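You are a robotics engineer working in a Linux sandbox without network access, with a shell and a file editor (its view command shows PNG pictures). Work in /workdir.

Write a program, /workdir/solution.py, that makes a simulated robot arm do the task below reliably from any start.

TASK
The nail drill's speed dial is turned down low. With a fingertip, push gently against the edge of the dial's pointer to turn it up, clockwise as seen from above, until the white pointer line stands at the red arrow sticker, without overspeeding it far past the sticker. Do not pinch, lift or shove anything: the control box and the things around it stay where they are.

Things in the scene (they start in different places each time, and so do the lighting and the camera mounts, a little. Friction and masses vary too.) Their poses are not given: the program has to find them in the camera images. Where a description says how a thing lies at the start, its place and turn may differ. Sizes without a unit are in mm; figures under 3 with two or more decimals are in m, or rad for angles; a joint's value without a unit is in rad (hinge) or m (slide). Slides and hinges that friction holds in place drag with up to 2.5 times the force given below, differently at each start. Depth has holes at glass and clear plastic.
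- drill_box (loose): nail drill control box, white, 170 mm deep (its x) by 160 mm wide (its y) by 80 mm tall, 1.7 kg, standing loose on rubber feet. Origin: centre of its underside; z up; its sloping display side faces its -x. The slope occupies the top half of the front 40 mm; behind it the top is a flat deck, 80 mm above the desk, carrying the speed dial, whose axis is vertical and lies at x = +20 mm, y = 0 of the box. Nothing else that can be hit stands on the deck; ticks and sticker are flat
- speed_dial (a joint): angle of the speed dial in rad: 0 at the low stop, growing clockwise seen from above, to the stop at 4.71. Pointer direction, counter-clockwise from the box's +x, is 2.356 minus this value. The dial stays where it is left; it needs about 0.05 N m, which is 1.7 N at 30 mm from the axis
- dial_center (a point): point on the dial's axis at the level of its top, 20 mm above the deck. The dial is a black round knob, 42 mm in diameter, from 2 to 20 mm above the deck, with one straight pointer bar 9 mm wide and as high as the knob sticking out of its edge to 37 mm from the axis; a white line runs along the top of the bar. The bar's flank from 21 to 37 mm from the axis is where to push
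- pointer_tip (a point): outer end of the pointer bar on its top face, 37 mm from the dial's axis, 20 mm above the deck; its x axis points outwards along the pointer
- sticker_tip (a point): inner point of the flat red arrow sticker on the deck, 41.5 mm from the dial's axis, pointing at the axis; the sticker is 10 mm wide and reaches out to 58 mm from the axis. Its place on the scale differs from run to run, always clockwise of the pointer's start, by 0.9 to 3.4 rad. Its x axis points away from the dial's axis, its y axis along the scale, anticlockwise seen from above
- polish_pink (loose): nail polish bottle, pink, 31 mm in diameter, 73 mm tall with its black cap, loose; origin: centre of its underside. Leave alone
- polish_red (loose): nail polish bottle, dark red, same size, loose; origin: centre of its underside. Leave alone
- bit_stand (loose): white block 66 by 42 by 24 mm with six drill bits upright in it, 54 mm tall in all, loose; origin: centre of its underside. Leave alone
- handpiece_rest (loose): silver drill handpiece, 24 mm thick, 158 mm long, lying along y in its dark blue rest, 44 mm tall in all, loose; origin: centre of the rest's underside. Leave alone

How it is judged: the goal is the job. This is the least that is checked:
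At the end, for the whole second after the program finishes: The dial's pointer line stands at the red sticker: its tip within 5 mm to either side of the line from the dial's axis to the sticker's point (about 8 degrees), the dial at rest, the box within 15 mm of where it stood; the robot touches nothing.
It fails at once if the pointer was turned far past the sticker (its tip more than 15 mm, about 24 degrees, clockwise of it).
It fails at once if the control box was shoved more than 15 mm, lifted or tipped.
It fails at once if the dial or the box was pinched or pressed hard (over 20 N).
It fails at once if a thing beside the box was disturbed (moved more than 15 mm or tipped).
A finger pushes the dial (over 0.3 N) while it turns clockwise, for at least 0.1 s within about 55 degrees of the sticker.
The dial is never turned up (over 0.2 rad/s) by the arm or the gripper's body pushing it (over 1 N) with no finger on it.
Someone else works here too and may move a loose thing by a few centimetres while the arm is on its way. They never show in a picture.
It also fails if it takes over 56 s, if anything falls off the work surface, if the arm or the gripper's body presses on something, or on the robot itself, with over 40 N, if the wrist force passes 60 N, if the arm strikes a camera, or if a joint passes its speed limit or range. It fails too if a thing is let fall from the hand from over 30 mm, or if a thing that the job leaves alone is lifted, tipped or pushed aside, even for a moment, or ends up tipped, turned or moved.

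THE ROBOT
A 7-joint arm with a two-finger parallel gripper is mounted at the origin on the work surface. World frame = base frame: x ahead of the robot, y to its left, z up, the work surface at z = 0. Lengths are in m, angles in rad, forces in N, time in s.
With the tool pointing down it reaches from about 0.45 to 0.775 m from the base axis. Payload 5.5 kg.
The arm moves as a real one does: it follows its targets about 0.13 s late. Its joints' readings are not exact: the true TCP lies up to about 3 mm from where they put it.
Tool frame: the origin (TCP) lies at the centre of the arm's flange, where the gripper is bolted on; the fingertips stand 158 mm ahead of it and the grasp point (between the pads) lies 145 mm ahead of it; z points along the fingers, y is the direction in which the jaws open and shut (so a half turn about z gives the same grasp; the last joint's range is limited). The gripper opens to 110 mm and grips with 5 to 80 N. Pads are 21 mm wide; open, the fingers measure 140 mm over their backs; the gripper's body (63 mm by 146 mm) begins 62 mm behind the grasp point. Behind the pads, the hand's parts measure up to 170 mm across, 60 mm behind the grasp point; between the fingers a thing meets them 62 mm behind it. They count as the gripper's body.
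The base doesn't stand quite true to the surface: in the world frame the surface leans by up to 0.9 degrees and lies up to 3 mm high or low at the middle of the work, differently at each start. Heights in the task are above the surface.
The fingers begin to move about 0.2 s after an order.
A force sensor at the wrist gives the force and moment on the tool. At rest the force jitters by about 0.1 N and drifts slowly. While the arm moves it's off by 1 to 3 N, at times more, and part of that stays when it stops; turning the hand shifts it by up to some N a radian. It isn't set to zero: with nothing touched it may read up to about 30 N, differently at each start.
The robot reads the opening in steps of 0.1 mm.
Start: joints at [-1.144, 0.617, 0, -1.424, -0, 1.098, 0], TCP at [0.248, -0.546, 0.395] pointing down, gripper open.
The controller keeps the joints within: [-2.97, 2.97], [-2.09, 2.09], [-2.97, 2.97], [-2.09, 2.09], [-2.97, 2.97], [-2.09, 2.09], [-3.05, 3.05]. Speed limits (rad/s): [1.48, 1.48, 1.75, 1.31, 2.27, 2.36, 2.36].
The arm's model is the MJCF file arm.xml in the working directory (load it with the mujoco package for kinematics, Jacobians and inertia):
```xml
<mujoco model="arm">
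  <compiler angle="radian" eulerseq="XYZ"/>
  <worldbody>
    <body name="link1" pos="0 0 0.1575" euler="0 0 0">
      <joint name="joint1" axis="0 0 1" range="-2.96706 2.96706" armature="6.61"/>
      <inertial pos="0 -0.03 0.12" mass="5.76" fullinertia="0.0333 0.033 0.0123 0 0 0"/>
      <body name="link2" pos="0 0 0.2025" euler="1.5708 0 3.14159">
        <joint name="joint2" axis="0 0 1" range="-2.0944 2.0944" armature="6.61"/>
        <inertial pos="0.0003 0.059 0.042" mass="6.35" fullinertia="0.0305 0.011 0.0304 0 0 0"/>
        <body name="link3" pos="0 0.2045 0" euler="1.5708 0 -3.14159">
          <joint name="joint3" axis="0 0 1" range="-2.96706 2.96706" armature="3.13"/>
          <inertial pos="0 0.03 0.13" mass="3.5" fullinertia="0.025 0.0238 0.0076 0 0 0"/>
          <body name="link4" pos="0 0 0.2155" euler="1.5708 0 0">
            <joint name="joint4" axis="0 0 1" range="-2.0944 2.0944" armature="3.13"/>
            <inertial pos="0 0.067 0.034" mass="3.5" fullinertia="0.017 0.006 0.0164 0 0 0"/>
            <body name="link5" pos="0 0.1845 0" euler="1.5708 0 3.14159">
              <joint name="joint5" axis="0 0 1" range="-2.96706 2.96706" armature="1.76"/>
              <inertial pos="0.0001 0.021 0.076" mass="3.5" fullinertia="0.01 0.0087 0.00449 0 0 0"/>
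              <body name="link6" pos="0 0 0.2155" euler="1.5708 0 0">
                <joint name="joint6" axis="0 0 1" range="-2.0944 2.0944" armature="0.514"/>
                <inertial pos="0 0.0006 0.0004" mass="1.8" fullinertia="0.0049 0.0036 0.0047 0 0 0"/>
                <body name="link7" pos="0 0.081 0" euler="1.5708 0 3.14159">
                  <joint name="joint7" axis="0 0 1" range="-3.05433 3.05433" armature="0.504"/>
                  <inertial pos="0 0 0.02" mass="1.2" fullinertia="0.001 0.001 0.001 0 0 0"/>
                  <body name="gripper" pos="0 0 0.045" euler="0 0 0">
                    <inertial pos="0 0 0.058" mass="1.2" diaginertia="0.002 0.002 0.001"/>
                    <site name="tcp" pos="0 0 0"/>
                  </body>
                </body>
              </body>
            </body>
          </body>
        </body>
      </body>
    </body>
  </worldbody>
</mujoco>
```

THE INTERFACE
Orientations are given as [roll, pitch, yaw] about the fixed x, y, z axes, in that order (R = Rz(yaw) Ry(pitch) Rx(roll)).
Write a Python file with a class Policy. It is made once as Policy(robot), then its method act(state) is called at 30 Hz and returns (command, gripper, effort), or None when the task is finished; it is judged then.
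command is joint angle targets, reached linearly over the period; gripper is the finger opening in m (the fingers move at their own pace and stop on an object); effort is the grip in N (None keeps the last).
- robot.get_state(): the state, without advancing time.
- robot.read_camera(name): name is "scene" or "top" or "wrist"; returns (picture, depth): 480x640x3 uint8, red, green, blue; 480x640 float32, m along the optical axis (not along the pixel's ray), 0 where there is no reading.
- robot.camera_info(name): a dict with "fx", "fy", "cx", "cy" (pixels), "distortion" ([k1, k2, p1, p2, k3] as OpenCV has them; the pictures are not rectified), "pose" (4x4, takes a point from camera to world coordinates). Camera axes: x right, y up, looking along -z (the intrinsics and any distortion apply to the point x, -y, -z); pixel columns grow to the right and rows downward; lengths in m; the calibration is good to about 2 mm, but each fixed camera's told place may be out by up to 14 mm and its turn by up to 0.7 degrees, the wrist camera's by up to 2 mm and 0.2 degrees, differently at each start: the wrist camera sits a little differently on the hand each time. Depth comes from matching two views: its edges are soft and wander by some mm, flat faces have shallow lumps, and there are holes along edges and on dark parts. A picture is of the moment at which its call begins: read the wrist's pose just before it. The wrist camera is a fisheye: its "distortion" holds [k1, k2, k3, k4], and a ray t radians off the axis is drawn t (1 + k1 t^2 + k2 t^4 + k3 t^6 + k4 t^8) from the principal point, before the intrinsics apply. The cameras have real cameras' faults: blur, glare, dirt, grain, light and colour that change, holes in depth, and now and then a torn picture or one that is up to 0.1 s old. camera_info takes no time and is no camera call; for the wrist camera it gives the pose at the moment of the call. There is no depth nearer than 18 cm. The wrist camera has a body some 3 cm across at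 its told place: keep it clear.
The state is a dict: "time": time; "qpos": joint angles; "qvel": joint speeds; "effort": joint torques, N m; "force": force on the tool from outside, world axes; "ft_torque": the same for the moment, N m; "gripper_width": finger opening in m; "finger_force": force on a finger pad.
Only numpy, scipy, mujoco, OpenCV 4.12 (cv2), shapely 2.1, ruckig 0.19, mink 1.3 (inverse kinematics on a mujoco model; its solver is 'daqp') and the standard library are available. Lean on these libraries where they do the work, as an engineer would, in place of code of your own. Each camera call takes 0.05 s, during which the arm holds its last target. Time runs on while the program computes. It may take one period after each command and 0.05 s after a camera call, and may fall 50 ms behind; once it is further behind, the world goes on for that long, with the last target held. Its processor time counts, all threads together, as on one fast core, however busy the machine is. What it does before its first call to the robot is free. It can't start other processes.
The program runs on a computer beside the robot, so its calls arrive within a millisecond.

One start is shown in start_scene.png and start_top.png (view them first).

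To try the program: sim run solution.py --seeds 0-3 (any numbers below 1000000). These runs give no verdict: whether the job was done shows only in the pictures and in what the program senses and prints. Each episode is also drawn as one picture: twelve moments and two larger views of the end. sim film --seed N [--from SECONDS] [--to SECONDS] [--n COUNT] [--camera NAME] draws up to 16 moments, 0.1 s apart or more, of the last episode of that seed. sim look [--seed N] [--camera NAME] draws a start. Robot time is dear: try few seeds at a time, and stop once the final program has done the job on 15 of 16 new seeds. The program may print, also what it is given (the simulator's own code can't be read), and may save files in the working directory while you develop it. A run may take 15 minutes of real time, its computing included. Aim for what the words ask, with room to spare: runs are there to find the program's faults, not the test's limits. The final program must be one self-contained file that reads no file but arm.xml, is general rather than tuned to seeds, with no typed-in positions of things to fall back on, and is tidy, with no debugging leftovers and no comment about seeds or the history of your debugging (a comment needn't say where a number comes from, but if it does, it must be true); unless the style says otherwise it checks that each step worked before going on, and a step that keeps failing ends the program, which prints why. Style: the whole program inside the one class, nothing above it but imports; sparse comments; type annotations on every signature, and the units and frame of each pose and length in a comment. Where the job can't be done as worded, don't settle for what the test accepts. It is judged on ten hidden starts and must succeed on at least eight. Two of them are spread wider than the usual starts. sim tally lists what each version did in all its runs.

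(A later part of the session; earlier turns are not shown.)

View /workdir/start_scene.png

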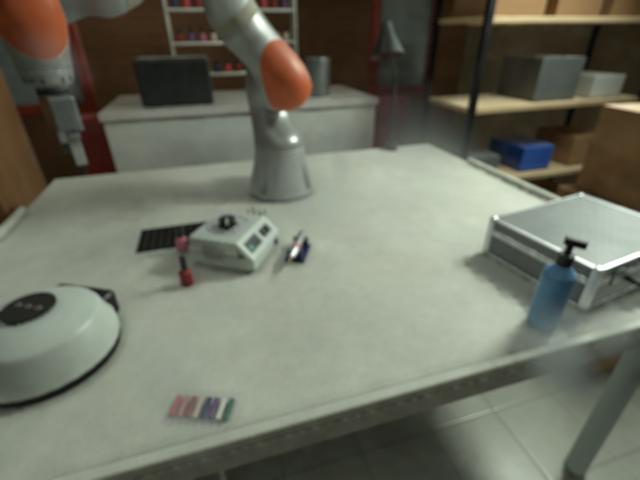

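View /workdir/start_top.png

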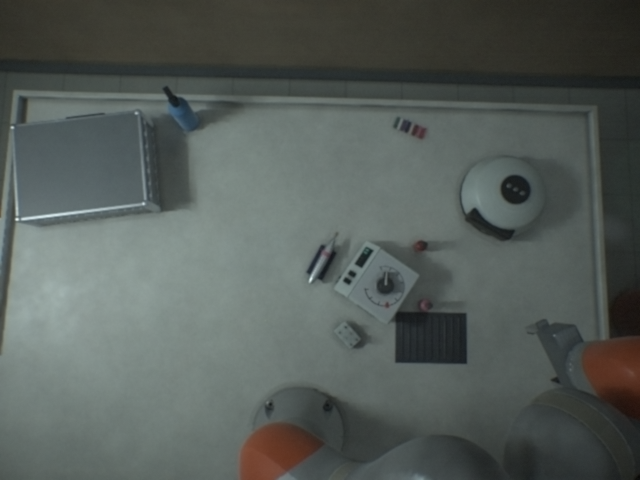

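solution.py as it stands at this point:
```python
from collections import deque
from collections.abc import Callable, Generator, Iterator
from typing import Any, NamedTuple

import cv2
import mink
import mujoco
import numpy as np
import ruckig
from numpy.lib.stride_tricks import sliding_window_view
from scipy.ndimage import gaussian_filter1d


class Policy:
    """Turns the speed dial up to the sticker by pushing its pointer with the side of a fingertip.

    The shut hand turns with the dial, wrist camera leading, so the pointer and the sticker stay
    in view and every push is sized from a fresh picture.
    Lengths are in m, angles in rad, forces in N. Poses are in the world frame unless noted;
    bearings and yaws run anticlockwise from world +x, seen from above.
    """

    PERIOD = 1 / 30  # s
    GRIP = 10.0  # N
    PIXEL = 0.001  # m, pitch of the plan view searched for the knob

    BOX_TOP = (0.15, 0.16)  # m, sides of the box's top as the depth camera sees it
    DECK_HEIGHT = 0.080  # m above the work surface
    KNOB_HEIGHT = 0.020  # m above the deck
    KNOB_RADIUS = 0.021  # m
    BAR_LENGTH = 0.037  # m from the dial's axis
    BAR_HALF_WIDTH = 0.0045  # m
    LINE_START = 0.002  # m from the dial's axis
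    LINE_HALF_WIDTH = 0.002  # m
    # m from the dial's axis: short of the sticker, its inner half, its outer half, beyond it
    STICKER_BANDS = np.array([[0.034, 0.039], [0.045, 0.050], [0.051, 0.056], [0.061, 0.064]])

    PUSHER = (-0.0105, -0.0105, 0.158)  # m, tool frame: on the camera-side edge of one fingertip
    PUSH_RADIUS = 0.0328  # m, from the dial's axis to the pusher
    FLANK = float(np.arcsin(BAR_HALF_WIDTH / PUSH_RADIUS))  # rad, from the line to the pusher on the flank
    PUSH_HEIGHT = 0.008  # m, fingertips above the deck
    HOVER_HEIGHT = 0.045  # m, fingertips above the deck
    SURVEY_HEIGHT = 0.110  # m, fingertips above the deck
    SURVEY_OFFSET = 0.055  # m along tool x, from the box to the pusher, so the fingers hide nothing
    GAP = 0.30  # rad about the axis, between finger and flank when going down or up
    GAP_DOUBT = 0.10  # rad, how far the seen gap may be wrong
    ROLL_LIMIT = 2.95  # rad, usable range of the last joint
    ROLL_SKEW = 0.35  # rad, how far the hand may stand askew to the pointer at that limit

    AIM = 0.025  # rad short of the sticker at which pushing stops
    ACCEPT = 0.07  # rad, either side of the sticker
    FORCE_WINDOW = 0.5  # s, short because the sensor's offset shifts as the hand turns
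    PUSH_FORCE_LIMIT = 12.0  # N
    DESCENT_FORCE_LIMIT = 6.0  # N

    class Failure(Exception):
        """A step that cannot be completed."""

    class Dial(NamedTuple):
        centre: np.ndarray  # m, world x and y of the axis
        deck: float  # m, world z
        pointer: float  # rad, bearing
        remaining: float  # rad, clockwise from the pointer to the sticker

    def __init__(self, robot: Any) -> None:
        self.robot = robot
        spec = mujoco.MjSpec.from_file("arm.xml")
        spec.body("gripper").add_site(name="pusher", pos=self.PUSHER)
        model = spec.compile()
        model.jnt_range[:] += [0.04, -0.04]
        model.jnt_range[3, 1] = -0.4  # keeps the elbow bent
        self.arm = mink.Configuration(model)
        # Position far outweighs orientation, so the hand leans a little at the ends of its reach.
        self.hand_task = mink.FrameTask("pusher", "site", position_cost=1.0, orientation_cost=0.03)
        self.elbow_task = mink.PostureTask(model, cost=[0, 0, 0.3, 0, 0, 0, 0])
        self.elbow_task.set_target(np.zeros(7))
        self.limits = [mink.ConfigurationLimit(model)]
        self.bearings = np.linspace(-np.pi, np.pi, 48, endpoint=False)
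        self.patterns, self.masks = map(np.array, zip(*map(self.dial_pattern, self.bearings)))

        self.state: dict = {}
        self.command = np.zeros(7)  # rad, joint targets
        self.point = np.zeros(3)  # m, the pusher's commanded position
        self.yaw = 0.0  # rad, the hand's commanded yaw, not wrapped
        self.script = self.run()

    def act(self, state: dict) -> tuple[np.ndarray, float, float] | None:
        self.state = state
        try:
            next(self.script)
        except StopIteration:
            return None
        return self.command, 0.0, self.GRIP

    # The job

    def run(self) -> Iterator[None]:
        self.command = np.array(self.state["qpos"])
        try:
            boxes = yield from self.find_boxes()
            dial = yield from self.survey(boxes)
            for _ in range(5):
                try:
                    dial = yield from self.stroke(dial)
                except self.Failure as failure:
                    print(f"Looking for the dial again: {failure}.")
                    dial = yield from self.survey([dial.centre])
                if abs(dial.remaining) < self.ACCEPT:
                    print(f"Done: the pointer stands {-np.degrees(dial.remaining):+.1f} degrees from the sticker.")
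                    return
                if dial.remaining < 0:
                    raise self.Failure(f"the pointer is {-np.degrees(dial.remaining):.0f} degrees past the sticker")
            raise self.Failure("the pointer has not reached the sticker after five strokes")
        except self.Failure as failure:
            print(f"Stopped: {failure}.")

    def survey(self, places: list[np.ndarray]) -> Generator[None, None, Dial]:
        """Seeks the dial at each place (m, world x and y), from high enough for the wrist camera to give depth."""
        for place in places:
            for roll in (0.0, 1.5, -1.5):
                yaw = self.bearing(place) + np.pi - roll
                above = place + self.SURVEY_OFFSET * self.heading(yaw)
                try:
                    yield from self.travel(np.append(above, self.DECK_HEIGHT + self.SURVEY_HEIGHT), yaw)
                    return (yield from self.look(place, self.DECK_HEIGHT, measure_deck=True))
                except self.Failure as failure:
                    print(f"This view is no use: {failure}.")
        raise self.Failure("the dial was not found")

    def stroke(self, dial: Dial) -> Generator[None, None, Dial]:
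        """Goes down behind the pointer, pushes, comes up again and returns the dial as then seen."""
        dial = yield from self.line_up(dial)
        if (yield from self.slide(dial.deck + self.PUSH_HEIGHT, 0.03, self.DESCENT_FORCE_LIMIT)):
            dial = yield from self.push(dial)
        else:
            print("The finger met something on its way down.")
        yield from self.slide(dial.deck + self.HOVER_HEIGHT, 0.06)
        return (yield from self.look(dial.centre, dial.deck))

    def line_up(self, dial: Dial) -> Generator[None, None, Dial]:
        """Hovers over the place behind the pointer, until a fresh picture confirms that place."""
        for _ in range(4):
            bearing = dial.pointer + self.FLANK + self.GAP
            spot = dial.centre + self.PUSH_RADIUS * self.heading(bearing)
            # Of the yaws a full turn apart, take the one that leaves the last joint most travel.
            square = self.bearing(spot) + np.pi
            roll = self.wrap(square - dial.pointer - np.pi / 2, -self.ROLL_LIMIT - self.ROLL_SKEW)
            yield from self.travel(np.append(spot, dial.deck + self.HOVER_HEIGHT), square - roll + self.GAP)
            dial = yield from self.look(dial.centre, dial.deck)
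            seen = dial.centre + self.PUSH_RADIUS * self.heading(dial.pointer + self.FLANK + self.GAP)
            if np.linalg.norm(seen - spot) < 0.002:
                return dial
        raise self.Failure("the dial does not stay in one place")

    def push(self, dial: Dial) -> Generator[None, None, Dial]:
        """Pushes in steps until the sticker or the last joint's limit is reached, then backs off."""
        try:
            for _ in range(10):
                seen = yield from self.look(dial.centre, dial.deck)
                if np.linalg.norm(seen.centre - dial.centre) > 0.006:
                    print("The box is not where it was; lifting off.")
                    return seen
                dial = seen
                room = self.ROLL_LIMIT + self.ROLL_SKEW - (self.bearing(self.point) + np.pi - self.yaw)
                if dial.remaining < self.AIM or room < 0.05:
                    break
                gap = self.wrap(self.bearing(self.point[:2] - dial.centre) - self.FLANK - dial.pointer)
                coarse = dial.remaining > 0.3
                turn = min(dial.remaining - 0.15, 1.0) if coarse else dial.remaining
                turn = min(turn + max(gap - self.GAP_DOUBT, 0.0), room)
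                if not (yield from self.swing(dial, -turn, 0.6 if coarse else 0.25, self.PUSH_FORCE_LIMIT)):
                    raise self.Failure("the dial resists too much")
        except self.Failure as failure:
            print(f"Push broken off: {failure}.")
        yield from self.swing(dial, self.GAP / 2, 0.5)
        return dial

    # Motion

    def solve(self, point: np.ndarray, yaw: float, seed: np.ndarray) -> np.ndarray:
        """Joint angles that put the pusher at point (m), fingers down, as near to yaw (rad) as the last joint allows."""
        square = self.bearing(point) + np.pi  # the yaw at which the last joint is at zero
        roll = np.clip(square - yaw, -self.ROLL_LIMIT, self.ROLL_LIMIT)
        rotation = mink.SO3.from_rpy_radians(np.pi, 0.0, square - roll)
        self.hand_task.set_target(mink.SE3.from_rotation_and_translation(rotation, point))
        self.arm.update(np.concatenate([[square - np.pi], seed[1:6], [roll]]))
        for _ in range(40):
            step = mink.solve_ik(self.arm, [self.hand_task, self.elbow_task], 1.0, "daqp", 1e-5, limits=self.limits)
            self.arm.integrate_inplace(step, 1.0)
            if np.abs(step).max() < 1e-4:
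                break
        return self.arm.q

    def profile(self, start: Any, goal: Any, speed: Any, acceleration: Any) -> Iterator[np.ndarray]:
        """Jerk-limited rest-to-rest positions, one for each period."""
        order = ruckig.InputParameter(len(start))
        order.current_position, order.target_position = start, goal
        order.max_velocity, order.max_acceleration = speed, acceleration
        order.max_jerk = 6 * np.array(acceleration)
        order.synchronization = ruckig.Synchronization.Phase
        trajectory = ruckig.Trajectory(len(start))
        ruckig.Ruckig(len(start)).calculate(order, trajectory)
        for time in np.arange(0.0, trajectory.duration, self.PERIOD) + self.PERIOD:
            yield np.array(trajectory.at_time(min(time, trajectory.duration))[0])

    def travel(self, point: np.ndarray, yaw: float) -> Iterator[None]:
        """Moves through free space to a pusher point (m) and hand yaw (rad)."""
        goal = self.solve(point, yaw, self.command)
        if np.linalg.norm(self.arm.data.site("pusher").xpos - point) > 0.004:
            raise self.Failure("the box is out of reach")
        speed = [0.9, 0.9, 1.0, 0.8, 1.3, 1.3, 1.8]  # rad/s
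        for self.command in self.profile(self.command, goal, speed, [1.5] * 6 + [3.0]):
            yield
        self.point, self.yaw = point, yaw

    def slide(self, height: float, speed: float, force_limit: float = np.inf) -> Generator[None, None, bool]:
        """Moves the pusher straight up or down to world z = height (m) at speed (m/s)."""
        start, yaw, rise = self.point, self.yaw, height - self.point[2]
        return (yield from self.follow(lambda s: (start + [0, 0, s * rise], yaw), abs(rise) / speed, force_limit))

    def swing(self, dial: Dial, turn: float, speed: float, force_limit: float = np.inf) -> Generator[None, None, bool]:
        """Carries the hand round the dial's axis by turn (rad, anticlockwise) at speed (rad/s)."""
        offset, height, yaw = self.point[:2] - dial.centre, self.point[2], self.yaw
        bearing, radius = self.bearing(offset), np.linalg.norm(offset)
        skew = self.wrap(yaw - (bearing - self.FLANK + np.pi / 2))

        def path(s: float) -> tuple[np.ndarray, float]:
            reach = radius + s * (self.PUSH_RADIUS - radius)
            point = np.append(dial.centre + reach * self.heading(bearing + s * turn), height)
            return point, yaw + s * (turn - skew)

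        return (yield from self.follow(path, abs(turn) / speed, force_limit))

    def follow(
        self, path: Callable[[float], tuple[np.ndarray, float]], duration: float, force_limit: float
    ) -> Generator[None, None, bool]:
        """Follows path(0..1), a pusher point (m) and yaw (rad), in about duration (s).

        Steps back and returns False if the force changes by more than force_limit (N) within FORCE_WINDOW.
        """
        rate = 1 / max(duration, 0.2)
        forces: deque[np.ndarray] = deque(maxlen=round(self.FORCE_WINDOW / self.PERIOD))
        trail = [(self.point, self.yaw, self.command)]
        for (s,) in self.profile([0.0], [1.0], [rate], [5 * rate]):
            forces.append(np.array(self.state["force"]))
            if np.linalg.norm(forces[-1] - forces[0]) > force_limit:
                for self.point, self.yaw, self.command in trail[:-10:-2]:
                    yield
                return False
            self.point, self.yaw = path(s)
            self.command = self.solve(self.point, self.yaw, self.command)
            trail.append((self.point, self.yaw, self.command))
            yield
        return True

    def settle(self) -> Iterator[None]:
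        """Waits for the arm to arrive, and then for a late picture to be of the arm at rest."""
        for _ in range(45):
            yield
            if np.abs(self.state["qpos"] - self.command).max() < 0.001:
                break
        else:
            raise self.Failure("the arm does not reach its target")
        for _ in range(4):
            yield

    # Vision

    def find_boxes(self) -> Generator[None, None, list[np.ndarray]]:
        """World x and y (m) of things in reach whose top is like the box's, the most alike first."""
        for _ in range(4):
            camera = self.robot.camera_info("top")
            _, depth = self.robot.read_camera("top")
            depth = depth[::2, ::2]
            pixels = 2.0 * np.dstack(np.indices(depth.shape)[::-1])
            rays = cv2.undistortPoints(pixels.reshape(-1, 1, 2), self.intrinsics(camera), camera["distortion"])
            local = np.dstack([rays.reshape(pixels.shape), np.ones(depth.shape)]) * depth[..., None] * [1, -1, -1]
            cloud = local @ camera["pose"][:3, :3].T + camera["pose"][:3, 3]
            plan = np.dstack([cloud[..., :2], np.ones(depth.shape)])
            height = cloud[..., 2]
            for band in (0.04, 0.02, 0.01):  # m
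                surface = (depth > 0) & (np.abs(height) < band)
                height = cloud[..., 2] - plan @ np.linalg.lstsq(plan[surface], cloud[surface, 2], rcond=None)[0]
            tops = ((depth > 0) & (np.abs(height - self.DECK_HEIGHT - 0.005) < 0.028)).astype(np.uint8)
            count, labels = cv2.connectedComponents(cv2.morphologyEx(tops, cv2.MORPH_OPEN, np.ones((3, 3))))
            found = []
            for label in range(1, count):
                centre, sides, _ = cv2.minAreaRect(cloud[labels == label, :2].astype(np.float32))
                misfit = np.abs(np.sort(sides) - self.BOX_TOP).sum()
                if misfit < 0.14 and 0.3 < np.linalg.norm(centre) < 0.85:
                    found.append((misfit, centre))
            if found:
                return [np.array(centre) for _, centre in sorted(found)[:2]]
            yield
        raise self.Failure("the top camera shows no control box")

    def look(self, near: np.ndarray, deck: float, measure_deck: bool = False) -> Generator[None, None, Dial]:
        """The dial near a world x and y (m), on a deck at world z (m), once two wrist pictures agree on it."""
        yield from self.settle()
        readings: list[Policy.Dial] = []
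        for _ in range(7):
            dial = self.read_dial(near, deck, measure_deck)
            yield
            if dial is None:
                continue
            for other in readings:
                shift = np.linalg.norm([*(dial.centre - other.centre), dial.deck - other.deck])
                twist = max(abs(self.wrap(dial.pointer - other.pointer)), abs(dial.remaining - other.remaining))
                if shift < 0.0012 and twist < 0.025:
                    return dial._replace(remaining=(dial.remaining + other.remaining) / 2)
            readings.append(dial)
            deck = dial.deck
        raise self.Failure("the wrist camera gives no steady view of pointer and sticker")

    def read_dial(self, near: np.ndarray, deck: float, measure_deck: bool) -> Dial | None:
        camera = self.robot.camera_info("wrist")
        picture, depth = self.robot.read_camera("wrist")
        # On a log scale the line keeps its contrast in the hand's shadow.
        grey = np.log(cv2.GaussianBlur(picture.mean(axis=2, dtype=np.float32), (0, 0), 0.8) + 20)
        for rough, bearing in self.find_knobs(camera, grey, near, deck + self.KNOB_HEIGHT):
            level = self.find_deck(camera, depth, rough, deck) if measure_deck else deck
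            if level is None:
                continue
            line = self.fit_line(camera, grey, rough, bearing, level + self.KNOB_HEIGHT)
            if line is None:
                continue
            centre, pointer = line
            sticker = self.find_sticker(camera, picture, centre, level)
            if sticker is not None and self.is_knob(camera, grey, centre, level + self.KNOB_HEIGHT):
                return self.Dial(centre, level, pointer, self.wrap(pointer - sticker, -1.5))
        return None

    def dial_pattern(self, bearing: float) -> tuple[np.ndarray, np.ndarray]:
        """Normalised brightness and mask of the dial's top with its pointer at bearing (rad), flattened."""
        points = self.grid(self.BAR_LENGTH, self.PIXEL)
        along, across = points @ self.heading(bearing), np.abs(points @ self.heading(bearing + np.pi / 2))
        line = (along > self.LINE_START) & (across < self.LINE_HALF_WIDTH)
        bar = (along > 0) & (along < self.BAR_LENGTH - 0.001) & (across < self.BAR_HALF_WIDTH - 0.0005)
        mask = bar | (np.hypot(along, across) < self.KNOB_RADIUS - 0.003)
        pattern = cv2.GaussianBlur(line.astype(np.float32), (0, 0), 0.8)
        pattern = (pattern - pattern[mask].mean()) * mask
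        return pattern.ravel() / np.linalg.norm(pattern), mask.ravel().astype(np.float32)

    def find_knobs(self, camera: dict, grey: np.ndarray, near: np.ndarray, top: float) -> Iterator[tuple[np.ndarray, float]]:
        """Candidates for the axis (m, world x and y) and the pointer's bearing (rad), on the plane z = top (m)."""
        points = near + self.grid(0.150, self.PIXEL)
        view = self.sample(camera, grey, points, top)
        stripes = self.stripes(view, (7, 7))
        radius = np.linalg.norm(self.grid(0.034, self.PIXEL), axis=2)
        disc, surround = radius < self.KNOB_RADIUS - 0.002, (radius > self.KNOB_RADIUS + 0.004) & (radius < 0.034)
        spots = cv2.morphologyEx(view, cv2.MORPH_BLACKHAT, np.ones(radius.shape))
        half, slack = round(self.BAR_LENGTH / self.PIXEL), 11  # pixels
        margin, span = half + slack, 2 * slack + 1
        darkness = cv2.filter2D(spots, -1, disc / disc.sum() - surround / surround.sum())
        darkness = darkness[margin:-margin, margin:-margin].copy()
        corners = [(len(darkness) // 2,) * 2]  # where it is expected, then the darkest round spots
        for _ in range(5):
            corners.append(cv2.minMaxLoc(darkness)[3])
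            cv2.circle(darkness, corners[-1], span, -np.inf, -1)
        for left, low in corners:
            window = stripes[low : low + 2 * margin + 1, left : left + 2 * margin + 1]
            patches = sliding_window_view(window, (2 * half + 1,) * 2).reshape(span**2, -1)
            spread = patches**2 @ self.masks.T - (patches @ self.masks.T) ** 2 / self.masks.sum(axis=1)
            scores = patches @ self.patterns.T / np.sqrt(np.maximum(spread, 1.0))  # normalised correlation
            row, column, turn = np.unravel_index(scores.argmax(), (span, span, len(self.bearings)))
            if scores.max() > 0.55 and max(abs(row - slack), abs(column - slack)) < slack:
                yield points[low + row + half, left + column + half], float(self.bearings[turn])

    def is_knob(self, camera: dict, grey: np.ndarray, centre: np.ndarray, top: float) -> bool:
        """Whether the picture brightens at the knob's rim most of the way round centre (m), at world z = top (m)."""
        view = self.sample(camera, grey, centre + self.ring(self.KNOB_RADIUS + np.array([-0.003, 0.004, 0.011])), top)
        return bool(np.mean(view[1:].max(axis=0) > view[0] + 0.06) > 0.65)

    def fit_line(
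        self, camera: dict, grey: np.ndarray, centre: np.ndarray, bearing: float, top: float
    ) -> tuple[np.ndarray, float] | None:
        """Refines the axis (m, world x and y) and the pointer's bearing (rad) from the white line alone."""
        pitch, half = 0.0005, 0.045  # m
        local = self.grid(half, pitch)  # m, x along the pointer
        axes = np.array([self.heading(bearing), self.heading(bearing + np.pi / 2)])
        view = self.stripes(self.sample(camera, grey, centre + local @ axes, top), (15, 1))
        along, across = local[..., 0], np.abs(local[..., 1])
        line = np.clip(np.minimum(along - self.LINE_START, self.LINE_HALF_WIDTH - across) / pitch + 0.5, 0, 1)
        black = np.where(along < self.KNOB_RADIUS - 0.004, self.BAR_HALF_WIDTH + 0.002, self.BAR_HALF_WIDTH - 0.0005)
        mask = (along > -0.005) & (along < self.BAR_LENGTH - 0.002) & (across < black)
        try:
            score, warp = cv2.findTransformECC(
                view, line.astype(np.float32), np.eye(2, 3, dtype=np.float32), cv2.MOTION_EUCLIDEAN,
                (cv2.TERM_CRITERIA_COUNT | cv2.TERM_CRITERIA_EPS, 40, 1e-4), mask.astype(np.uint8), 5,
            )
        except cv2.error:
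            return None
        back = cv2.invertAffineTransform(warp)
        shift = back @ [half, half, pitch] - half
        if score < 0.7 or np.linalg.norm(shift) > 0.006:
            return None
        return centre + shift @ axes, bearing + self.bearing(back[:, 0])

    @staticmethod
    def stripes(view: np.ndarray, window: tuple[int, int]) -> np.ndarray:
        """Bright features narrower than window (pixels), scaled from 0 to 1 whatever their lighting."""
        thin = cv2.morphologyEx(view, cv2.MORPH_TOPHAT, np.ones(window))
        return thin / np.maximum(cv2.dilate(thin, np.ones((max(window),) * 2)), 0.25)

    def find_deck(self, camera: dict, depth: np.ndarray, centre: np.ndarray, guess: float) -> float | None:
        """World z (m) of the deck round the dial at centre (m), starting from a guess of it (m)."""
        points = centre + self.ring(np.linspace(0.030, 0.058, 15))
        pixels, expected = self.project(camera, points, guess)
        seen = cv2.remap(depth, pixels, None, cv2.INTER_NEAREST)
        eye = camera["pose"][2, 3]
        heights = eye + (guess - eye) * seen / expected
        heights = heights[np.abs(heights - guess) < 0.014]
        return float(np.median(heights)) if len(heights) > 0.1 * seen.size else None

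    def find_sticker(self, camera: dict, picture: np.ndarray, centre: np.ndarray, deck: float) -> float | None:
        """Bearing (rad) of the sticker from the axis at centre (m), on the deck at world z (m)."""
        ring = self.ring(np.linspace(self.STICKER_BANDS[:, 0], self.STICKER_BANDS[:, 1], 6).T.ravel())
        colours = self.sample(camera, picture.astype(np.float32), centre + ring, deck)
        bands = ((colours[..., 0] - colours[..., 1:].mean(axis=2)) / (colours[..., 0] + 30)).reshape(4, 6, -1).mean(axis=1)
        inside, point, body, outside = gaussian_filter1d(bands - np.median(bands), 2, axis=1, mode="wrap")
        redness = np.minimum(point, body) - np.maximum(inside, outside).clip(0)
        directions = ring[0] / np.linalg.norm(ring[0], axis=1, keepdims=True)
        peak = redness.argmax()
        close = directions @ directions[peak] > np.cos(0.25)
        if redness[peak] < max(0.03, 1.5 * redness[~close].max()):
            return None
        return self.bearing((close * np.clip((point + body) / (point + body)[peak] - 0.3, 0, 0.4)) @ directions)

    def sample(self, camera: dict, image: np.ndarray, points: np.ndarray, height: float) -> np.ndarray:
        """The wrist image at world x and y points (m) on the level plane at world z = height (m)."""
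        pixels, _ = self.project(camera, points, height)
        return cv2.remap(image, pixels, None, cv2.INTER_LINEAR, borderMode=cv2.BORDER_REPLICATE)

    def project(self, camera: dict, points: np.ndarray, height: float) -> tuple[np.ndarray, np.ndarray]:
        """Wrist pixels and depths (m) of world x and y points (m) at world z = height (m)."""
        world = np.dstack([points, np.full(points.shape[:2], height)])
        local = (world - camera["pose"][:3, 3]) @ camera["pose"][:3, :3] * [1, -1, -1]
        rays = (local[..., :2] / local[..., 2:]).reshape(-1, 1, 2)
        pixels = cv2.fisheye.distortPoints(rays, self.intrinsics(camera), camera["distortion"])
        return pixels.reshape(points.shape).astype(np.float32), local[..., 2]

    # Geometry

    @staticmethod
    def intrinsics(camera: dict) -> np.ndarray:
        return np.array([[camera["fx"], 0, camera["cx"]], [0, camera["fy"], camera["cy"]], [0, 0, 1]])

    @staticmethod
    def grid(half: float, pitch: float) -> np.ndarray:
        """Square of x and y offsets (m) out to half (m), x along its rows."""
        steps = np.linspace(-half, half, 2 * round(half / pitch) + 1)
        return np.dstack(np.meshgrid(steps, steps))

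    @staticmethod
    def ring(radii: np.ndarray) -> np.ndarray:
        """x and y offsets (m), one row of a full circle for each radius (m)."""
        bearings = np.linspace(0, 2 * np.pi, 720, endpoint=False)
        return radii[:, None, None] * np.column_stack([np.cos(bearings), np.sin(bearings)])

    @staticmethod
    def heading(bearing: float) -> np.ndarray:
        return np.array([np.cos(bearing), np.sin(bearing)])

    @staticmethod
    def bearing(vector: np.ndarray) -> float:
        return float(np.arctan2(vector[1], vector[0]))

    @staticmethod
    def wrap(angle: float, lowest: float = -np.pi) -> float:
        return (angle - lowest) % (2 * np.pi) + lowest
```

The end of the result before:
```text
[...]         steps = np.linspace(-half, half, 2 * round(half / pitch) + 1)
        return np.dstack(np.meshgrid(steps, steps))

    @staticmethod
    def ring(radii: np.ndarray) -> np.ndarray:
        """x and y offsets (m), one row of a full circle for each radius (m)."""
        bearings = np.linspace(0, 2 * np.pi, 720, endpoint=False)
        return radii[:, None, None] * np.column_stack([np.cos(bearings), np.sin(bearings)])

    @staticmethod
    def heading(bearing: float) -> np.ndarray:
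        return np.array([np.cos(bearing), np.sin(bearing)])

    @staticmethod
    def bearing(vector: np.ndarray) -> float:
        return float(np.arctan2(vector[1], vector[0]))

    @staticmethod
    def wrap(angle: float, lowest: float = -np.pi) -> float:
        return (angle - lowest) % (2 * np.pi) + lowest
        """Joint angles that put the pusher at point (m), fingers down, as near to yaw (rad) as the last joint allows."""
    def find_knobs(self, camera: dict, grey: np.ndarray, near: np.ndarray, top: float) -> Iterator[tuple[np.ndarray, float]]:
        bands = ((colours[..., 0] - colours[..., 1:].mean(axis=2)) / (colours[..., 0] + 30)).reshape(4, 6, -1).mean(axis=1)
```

```bash
cd /workdir; cat > dev/ed.py <<'E'
s=open('solution.py').read()
def rep(a,b):
    global s
    assert a in s,a
    s=s.replace(a,b)
a=s.index("        for _ in range(4):\n            bearing = dial.pointer");b=s.index('        raise self.Failure("the dial does not stay')
s=s[:a]+'''        # Of the yaws a full turn apart, take the one that leaves the last joint most travel, and keep to it.
        lowest = -self.ROLL_LIMIT - self.ROLL_SKEW
        for _ in range(4):
            spot = self.landing(dial)
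            square = self.bearing(spot) + np.pi
            roll = self.wrap(square - dial.pointer - np.pi / 2, lowest)
            lowest = roll - np.pi
            yield from self.travel(np.append(spot, dial.deck + self.HOVER_HEIGHT), square - roll + self.GAP)
            dial = yield from self.look(dial.centre, dial.deck)
            if np.linalg.norm(self.landing(dial) - spot) < 0.002:
                return dial
'''+s[b:]
rep('''    def push(self''','''    def landing(self, dial: Dial) -> np.ndarray:
        """World x and y (m) at which the pusher goes down, clear of the pointer's anticlockwise flank."""
        return dial.centre + self.PUSH_RADIUS * self.heading(dial.pointer + self.FLANK + self.GAP)

    def push(self''')
rep("Joint angles that put the pusher at point (m), fingers down, as near to yaw (rad) as the last joint allows.","Joint angles for the pusher at point (m), fingers down, as near to yaw (rad) as the last joint allows.")
rep("    def find_knobs(self, camera: dict, grey: np.ndarray, near: np.ndarray, top: float) -> Iterator[tuple[np.ndarray, float]]:","    def find_knobs(\n        self, camera: dict, grey: np.ndarray, near: np.ndarray, top: float\n    ) -> Iterator[tuple[np.ndarray, float]]:")
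rep("        bands = ((colours[..., 0] - colours[..., 1:].mean(axis=2)) / (colours[..., 0] + 30)).reshape(4, 6, -1).mean(axis=1)","        tint = (colours[..., 0] - colours[..., 1:].mean(axis=2)) / (colours[..., 0] + 30)\n        bands = tint.reshape(4, 6, -1).mean(axis=1)")
rep("    def read_dial(self, near: np.ndarray, deck: float, measure_deck: bool) -> Dial | None:\n","    def read_dial(self, near: np.ndarray, deck: float, measure_deck: bool) -> Dial | None:\n        \"\"\"The dial in one wrist picture, near a world x and y (m), on a deck at about world z (m).\"\"\"\n")
open('solution.py','w').write(s)
E
python dev/ed.py; awk 'length>120' solution.py; python dev/mock.py | awk '{if($6>t)t=$6; if($8>e)e=$8; if(-$8>e)e=-$8; n+=/Done/} END{print n,t,e}'; sim run solution.py --seeds 100-107
```

```text
40 28.2 0.032
seed 100: ran (15.75 s)
  peaks (forces smoothed over 0.04 s; joint_speed as a share of its limit): {'wrist_N': 5.35, 'joint_speed': 0.61}
  printed:
    Done: the pointer stands -0.1 degrees from the sticker.
seed 101: ran (16.62 s)
  peaks (forces smoothed over 0.04 s; joint_speed as a share of its limit): {'wrist_N': 5.34, 'joint_speed': 0.76}
  printed:
    Done: the pointer stands -0.1 degrees from the sticker.
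seed 102: ran (28.28 s)
  peaks (forces smoothed over 0.04 s; joint_speed as a share of its limit): {'wrist_N': 6.26, 'joint_speed': 0.76}
  printed:
    Done: the pointer stands +0.0 degrees from the sticker.
seed 103: ran (28.45 s)
  peaks (forces smoothed over 0.04 s; joint_speed as a share of its limit): {'wrist_N': 5.6, 'joint_speed': 0.76}
  printed:
    Done: the pointer stands +0.2 degrees from the sticker.
seed 104: ran (17.98 s)
  peaks (forces smoothed over 0.04 s; joint_speed as a share of its limit): {'wrist_N': 5.05, 'joint_speed': 0.61}
  printed:
    Done: the pointer stands -0.2 degrees from the sticker.
seed 105: ran (17.75 s)
  peaks (forces smoothed over 0.04 s; joint_speed as a share of its limit): {'wrist_N': 5.84, 'joint_speed': 0.61}
  printed:
    Done: the pointer stands -0.5 degrees from the sticker.
seed 106: ran (16.15 s)
  peaks (forces smoothed over 0.04 s; joint_speed as a share of its limit): {'wrist_N': 6.09, 'joint_speed': 0.6}
  printed:
    Done: the pointer stands +0.2 degrees from the sticker.
seed 107: ran (26.35 s)
  peaks (forces smoothed over 0.04 s; joint_speed as a share of its limit): {'wrist_N': 4.35, 'joint_speed': 0.76}
  printed:
    Done: the pointer stands +0.5 degrees from the sticker.
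seed 100 drawn, picture: /workdir/pics/film_28_100.png
seed 101 drawn, picture: /workdir/pics/film_28_101.png
seed 102 drawn, picture: /workdir/pics/film_28_102.png
seed 103 drawn, picture: /workdir/pics/film_28_103.png
seed 104 drawn, picture: /workdir/pics/film_28_104.png
seed 105 drawn, picture: /workdir/pics/film_28_105.png
seed 106 drawn, picture: /workdir/pics/film_28_106.png
seed 107 drawn, picture: /workdir/pics/film_28_107.png
8 run
```

```bash
cd /workdir; sim run solution.py --seeds 108-115; python - <<'E'
import cv2,glob,numpy as np
T=[];S=[]
for s in range(100,116):
    im=cv2.imread(glob.glob(f'pics/film_*_{s}.png')[0])
    t=cv2.resize(im[675+150:675+300,220:400],None,fx=2.5,fy=2.5,interpolation=cv2.INTER_CUBIC); cv2.putText(t,str(s),(5,22),0,.8,(0,0,255),2); T.append(t)
    a=im[60:170,60:260]; b=im[450+60:450+170,900+60:900+260]; S.append(cv2.resize(np.vstack([a,b]),None,fx=2,fy=2))
g=lambda T,n:np.vstack([np.hstack(T[i:i+n]) for i in range(0,16,n)])
cv2.imwrite('dev/o.png',g(T,4)); cv2.imwrite('dev/o2.png',g(S,4))
E
sim tally
```

View /workdir/dev/o.png

View /workdir/dev/o2.png

```text
seed 108: ran (16.42 s)
  peaks (forces smoothed over 0.04 s; joint_speed as a share of its limit): {'wrist_N': 6.43, 'joint_speed': 0.76}
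  printed:
    Done: the pointer stands -0.0 degrees from the sticker.
seed 109: ran (28.98 s)
  peaks (forces smoothed over 0.04 s; joint_speed as a share of its limit): {'wrist_N': 4.29, 'joint_speed': 0.76}
  printed:
    Done: the pointer stands +0.0 degrees from the sticker.
seed 110: ran (16.75 s)
  peaks (forces smoothed over 0.04 s; joint_speed as a share of its limit): {'wrist_N': 6.26, 'joint_speed': 0.76}
  printed:
    Done: the pointer stands -0.3 degrees from the sticker.
seed 111: ran (27.18 s)
  peaks (forces smoothed over 0.04 s; joint_speed as a share of its limit): {'wrist_N': 4.51, 'joint_speed': 0.76}
  printed:
    Done: the pointer stands -0.1 degrees from the sticker.
seed 112: ran (17.02 s)
  peaks (forces smoothed over 0.04 s; joint_speed as a share of its limit): {'wrist_N': 4.52, 'joint_speed': 0.62}
  printed:
    Done: the pointer stands -0.1 degrees from the sticker.
seed 113: ran (21.32 s)
  peaks (forces smoothed over 0.04 s; joint_speed as a share of its limit): {'wrist_N': 5.96, 'joint_speed': 0.76}
  printed:
    Done: the pointer stands +0.3 degrees from the sticker.
seed 114: ran (25.38 s)
  peaks (forces smoothed over 0.04 s; joint_speed as a share of its limit): {'wrist_N': 3.96, 'joint_speed': 0.76}
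  printed:
    Done: the pointer stands +0.1 degrees from the sticker.
seed 115: ran (18.78 s)
  peaks (forces smoothed over 0.04 s; joint_speed as a share of its limit): {'wrist_N': 5.89, 'joint_speed': 0.71}
  printed:
    Done: the pointer stands +0.1 degrees from the sticker.
seed 108 drawn, picture: /workdir/pics/film_36_108.png
seed 109 drawn, picture: /workdir/pics/film_36_109.png
seed 110 drawn, picture: /workdir/pics/film_36_110.png
seed 111 drawn, picture: /workdir/pics/film_36_111.png
seed 112 drawn, picture: /workdir/pics/film_36_112.png
seed 113 drawn, picture: /workdir/pics/film_36_113.png
seed 114 drawn, picture: /workdir/pics/film_36_114.png
seed 115 drawn, picture: /workdir/pics/film_36_115.png
8 run
version 1, dev/probe.py: 2 runs, on seeds 0-1; peak wrist force 0 N, highest fall 0 mm, largest shift of a thing to be left alone 0 mm
version 2, dev/base.py: 4 runs, on seeds 0-3; peak wrist force 2 N, highest fall 0 mm, largest shift of a thing to be left alone 0 mm
version 3, dev/inst.py: 3 runs, on seeds 0-2; peak wrist force 6 N, highest fall 0 mm, largest shift of a thing to be left alone 0 mm
version 4, dev/inst.py: 6 runs, on seeds 3-8; peak wrist force 6 N, highest fall 0 mm, largest shift of a thing to be left alone 0 mm
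version 5, dev/inst.py: 5 runs, on seeds 5,9-12; peak wrist force 7 N, highest fall 0 mm, largest shift of a thing to be left alone 0 mm
version 6, solution.py as it stands: 16 runs, on seeds 100-115; peak wrist force 6 N, highest fall 0 mm, largest shift of a thing to be left alone 0 mm
```

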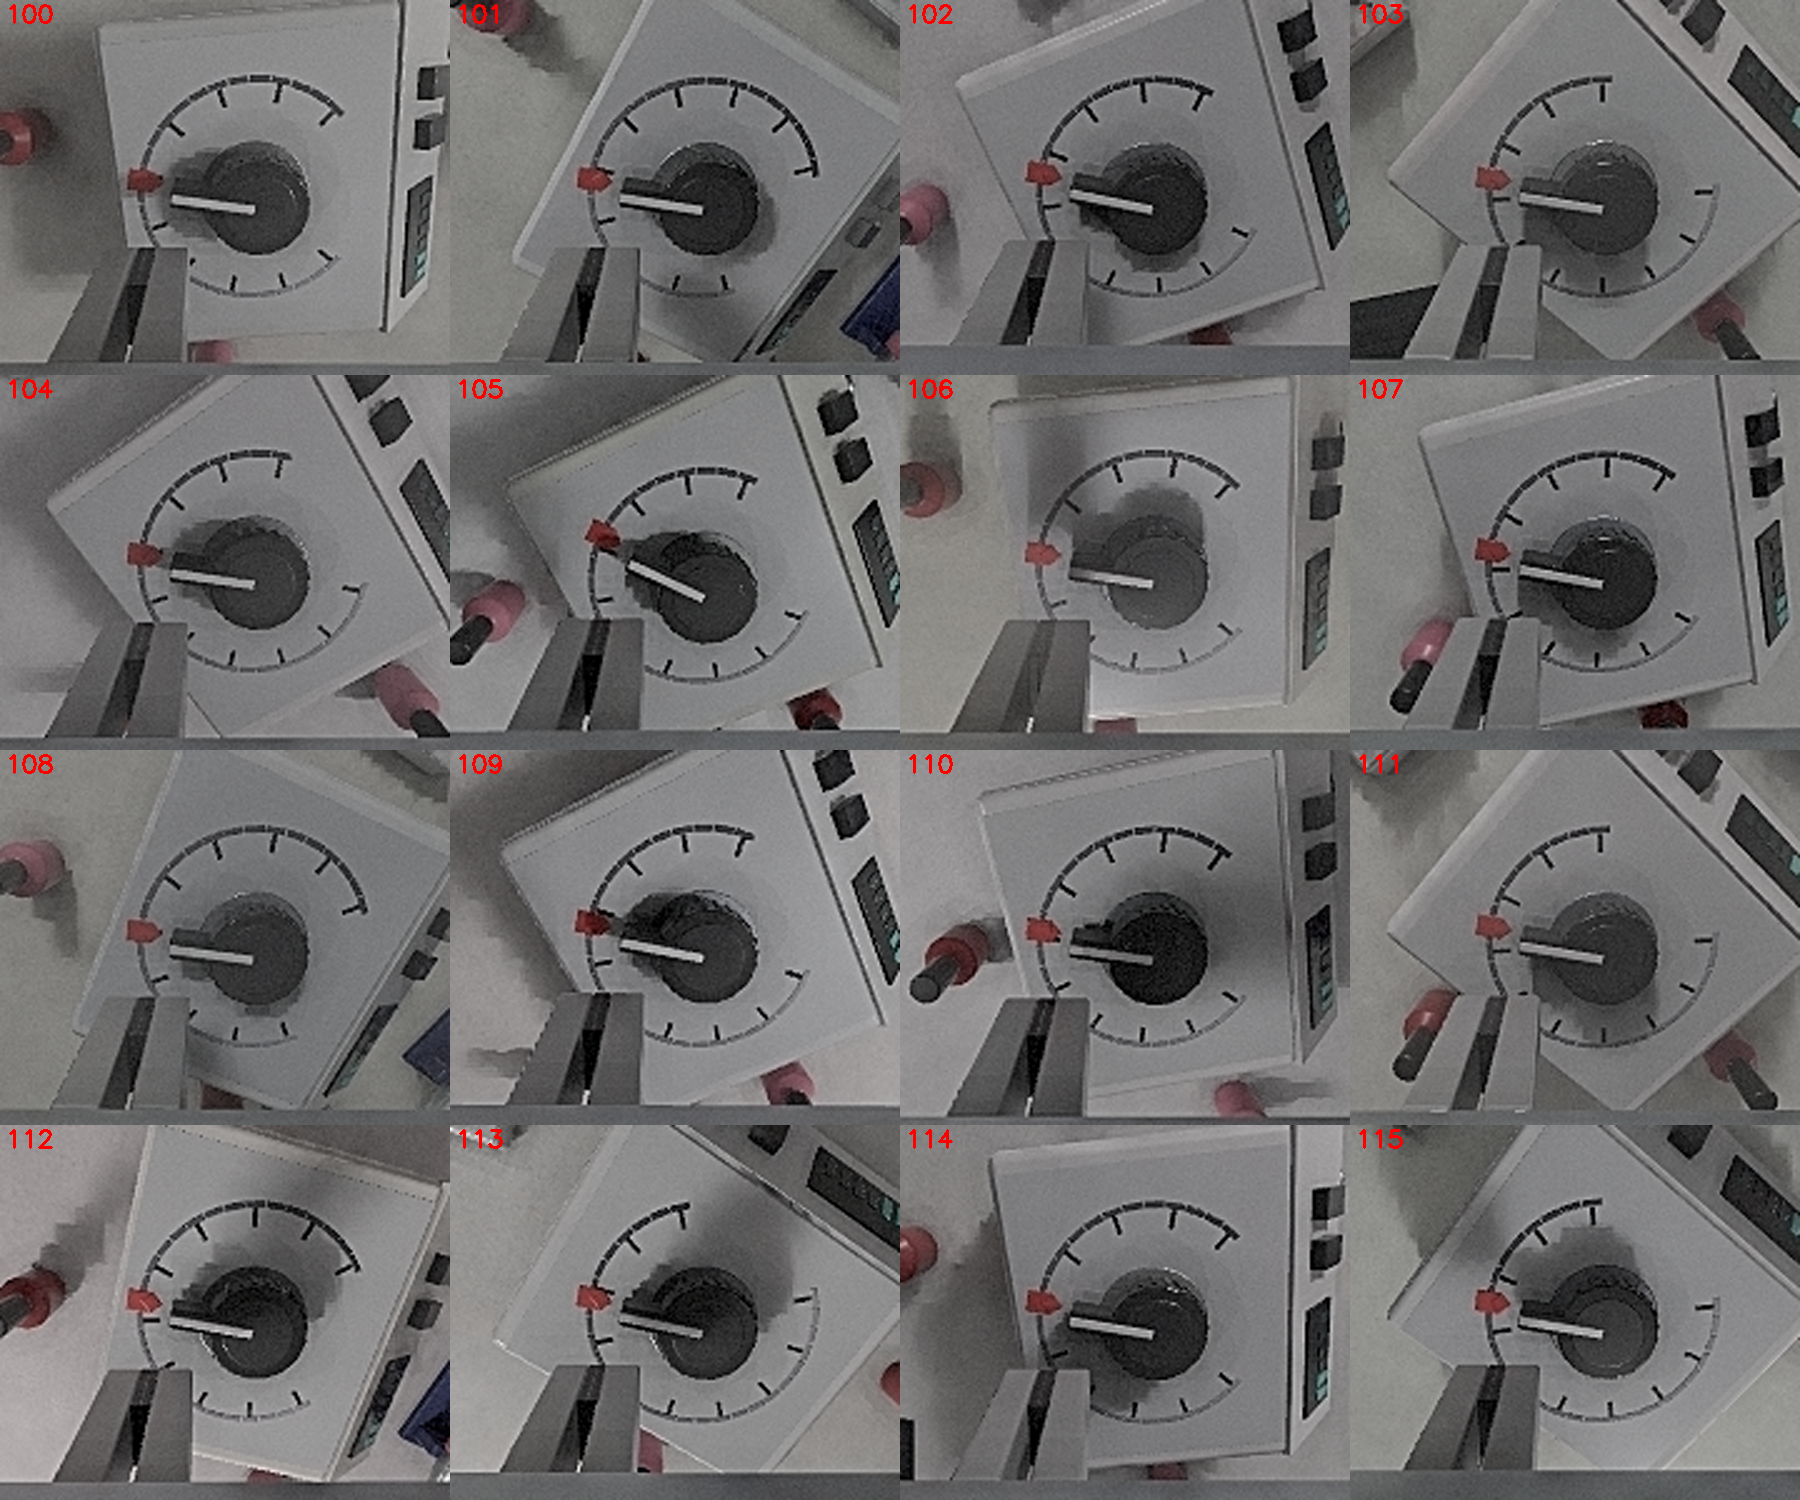

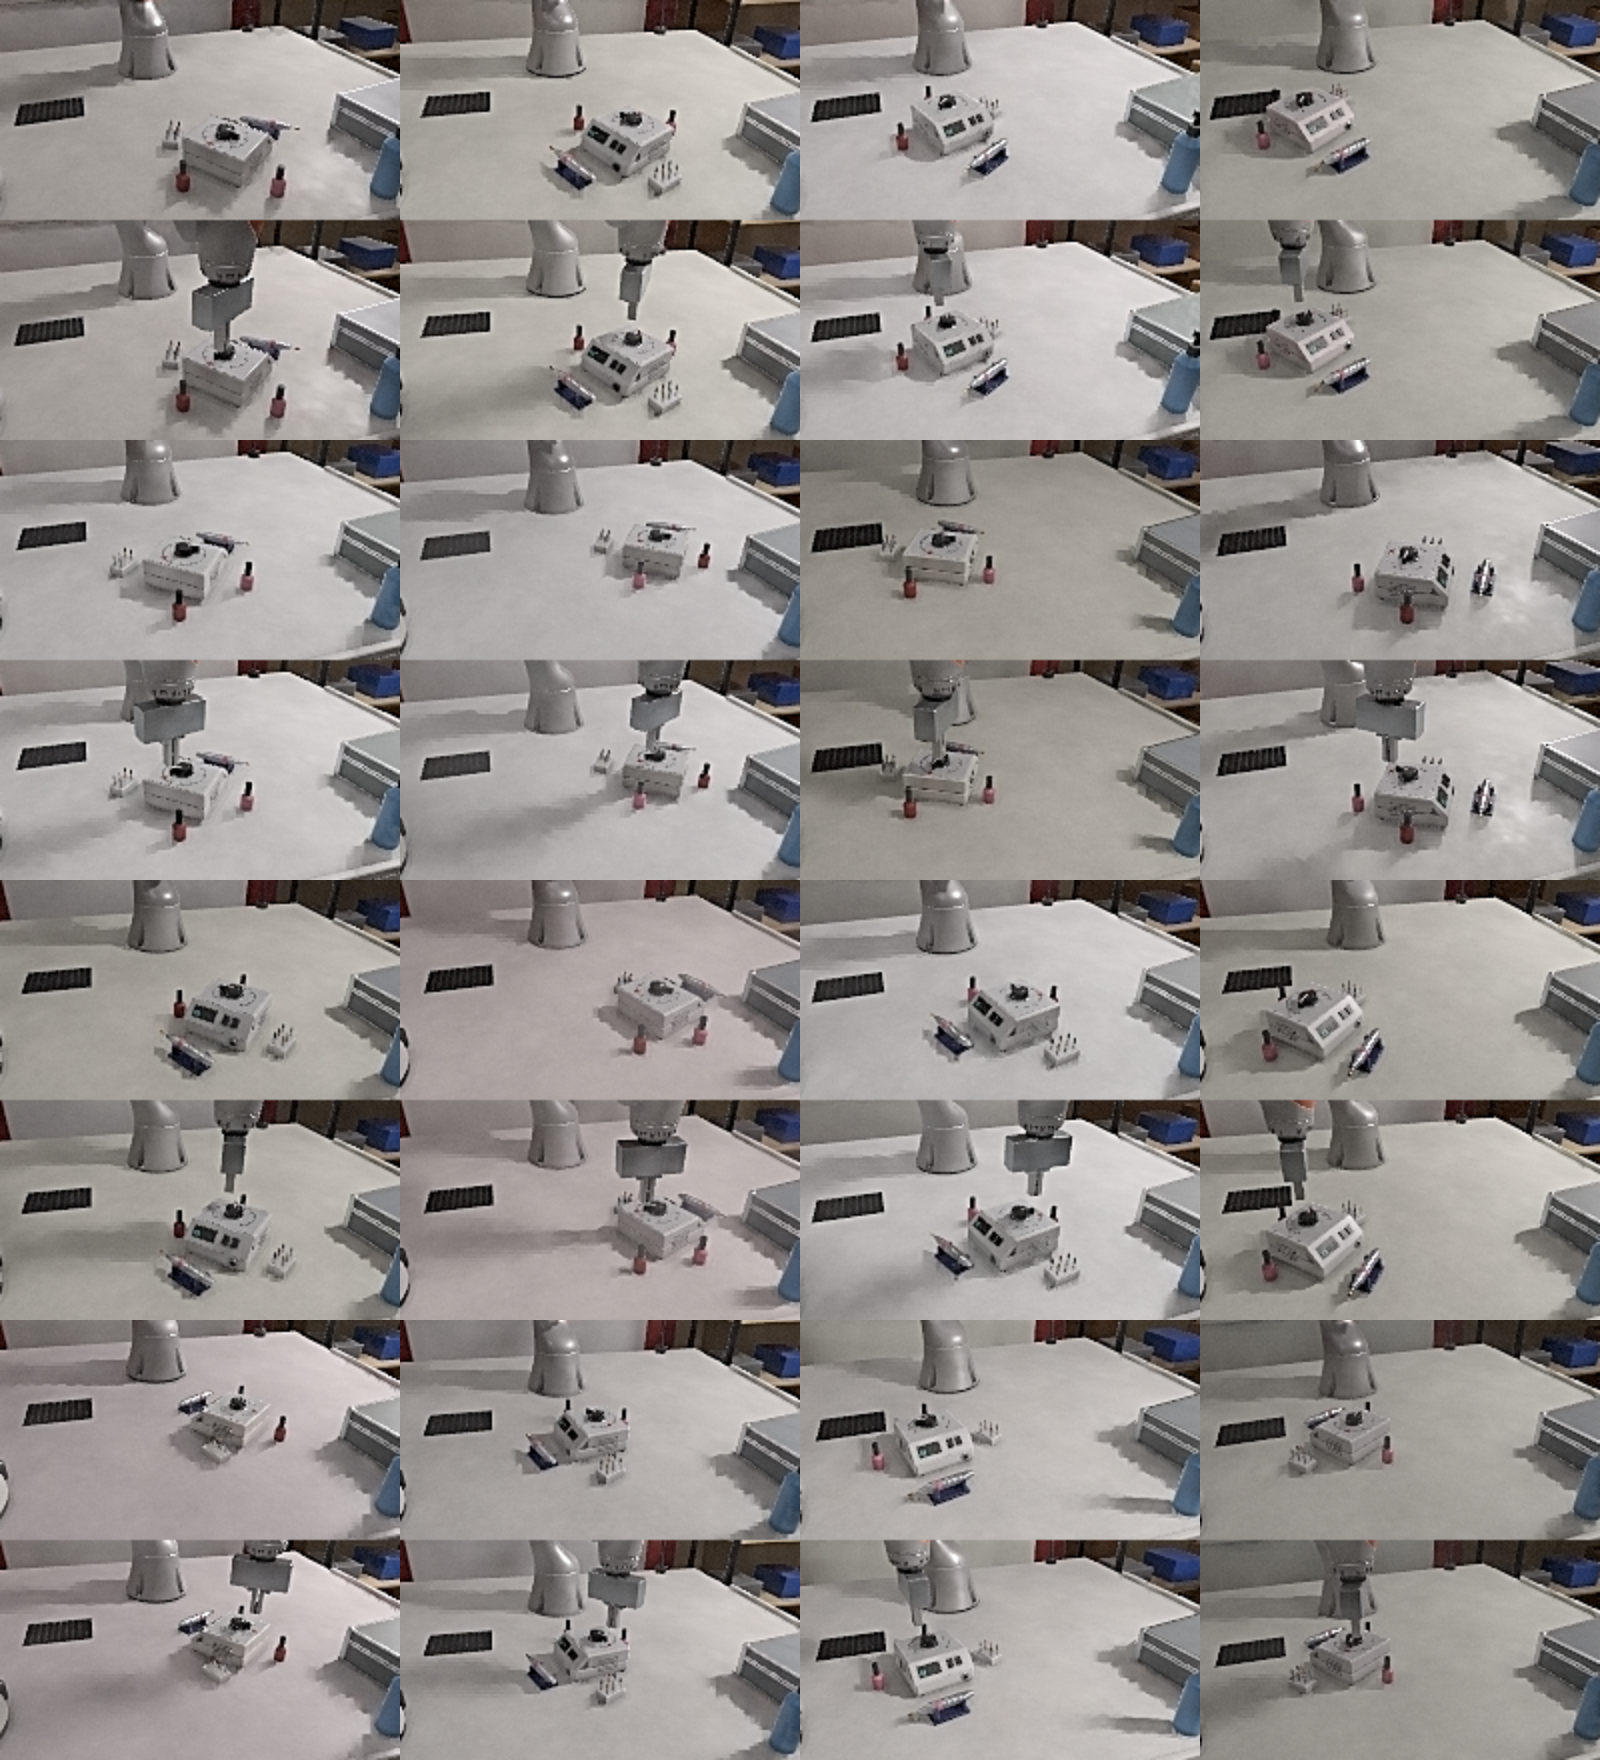

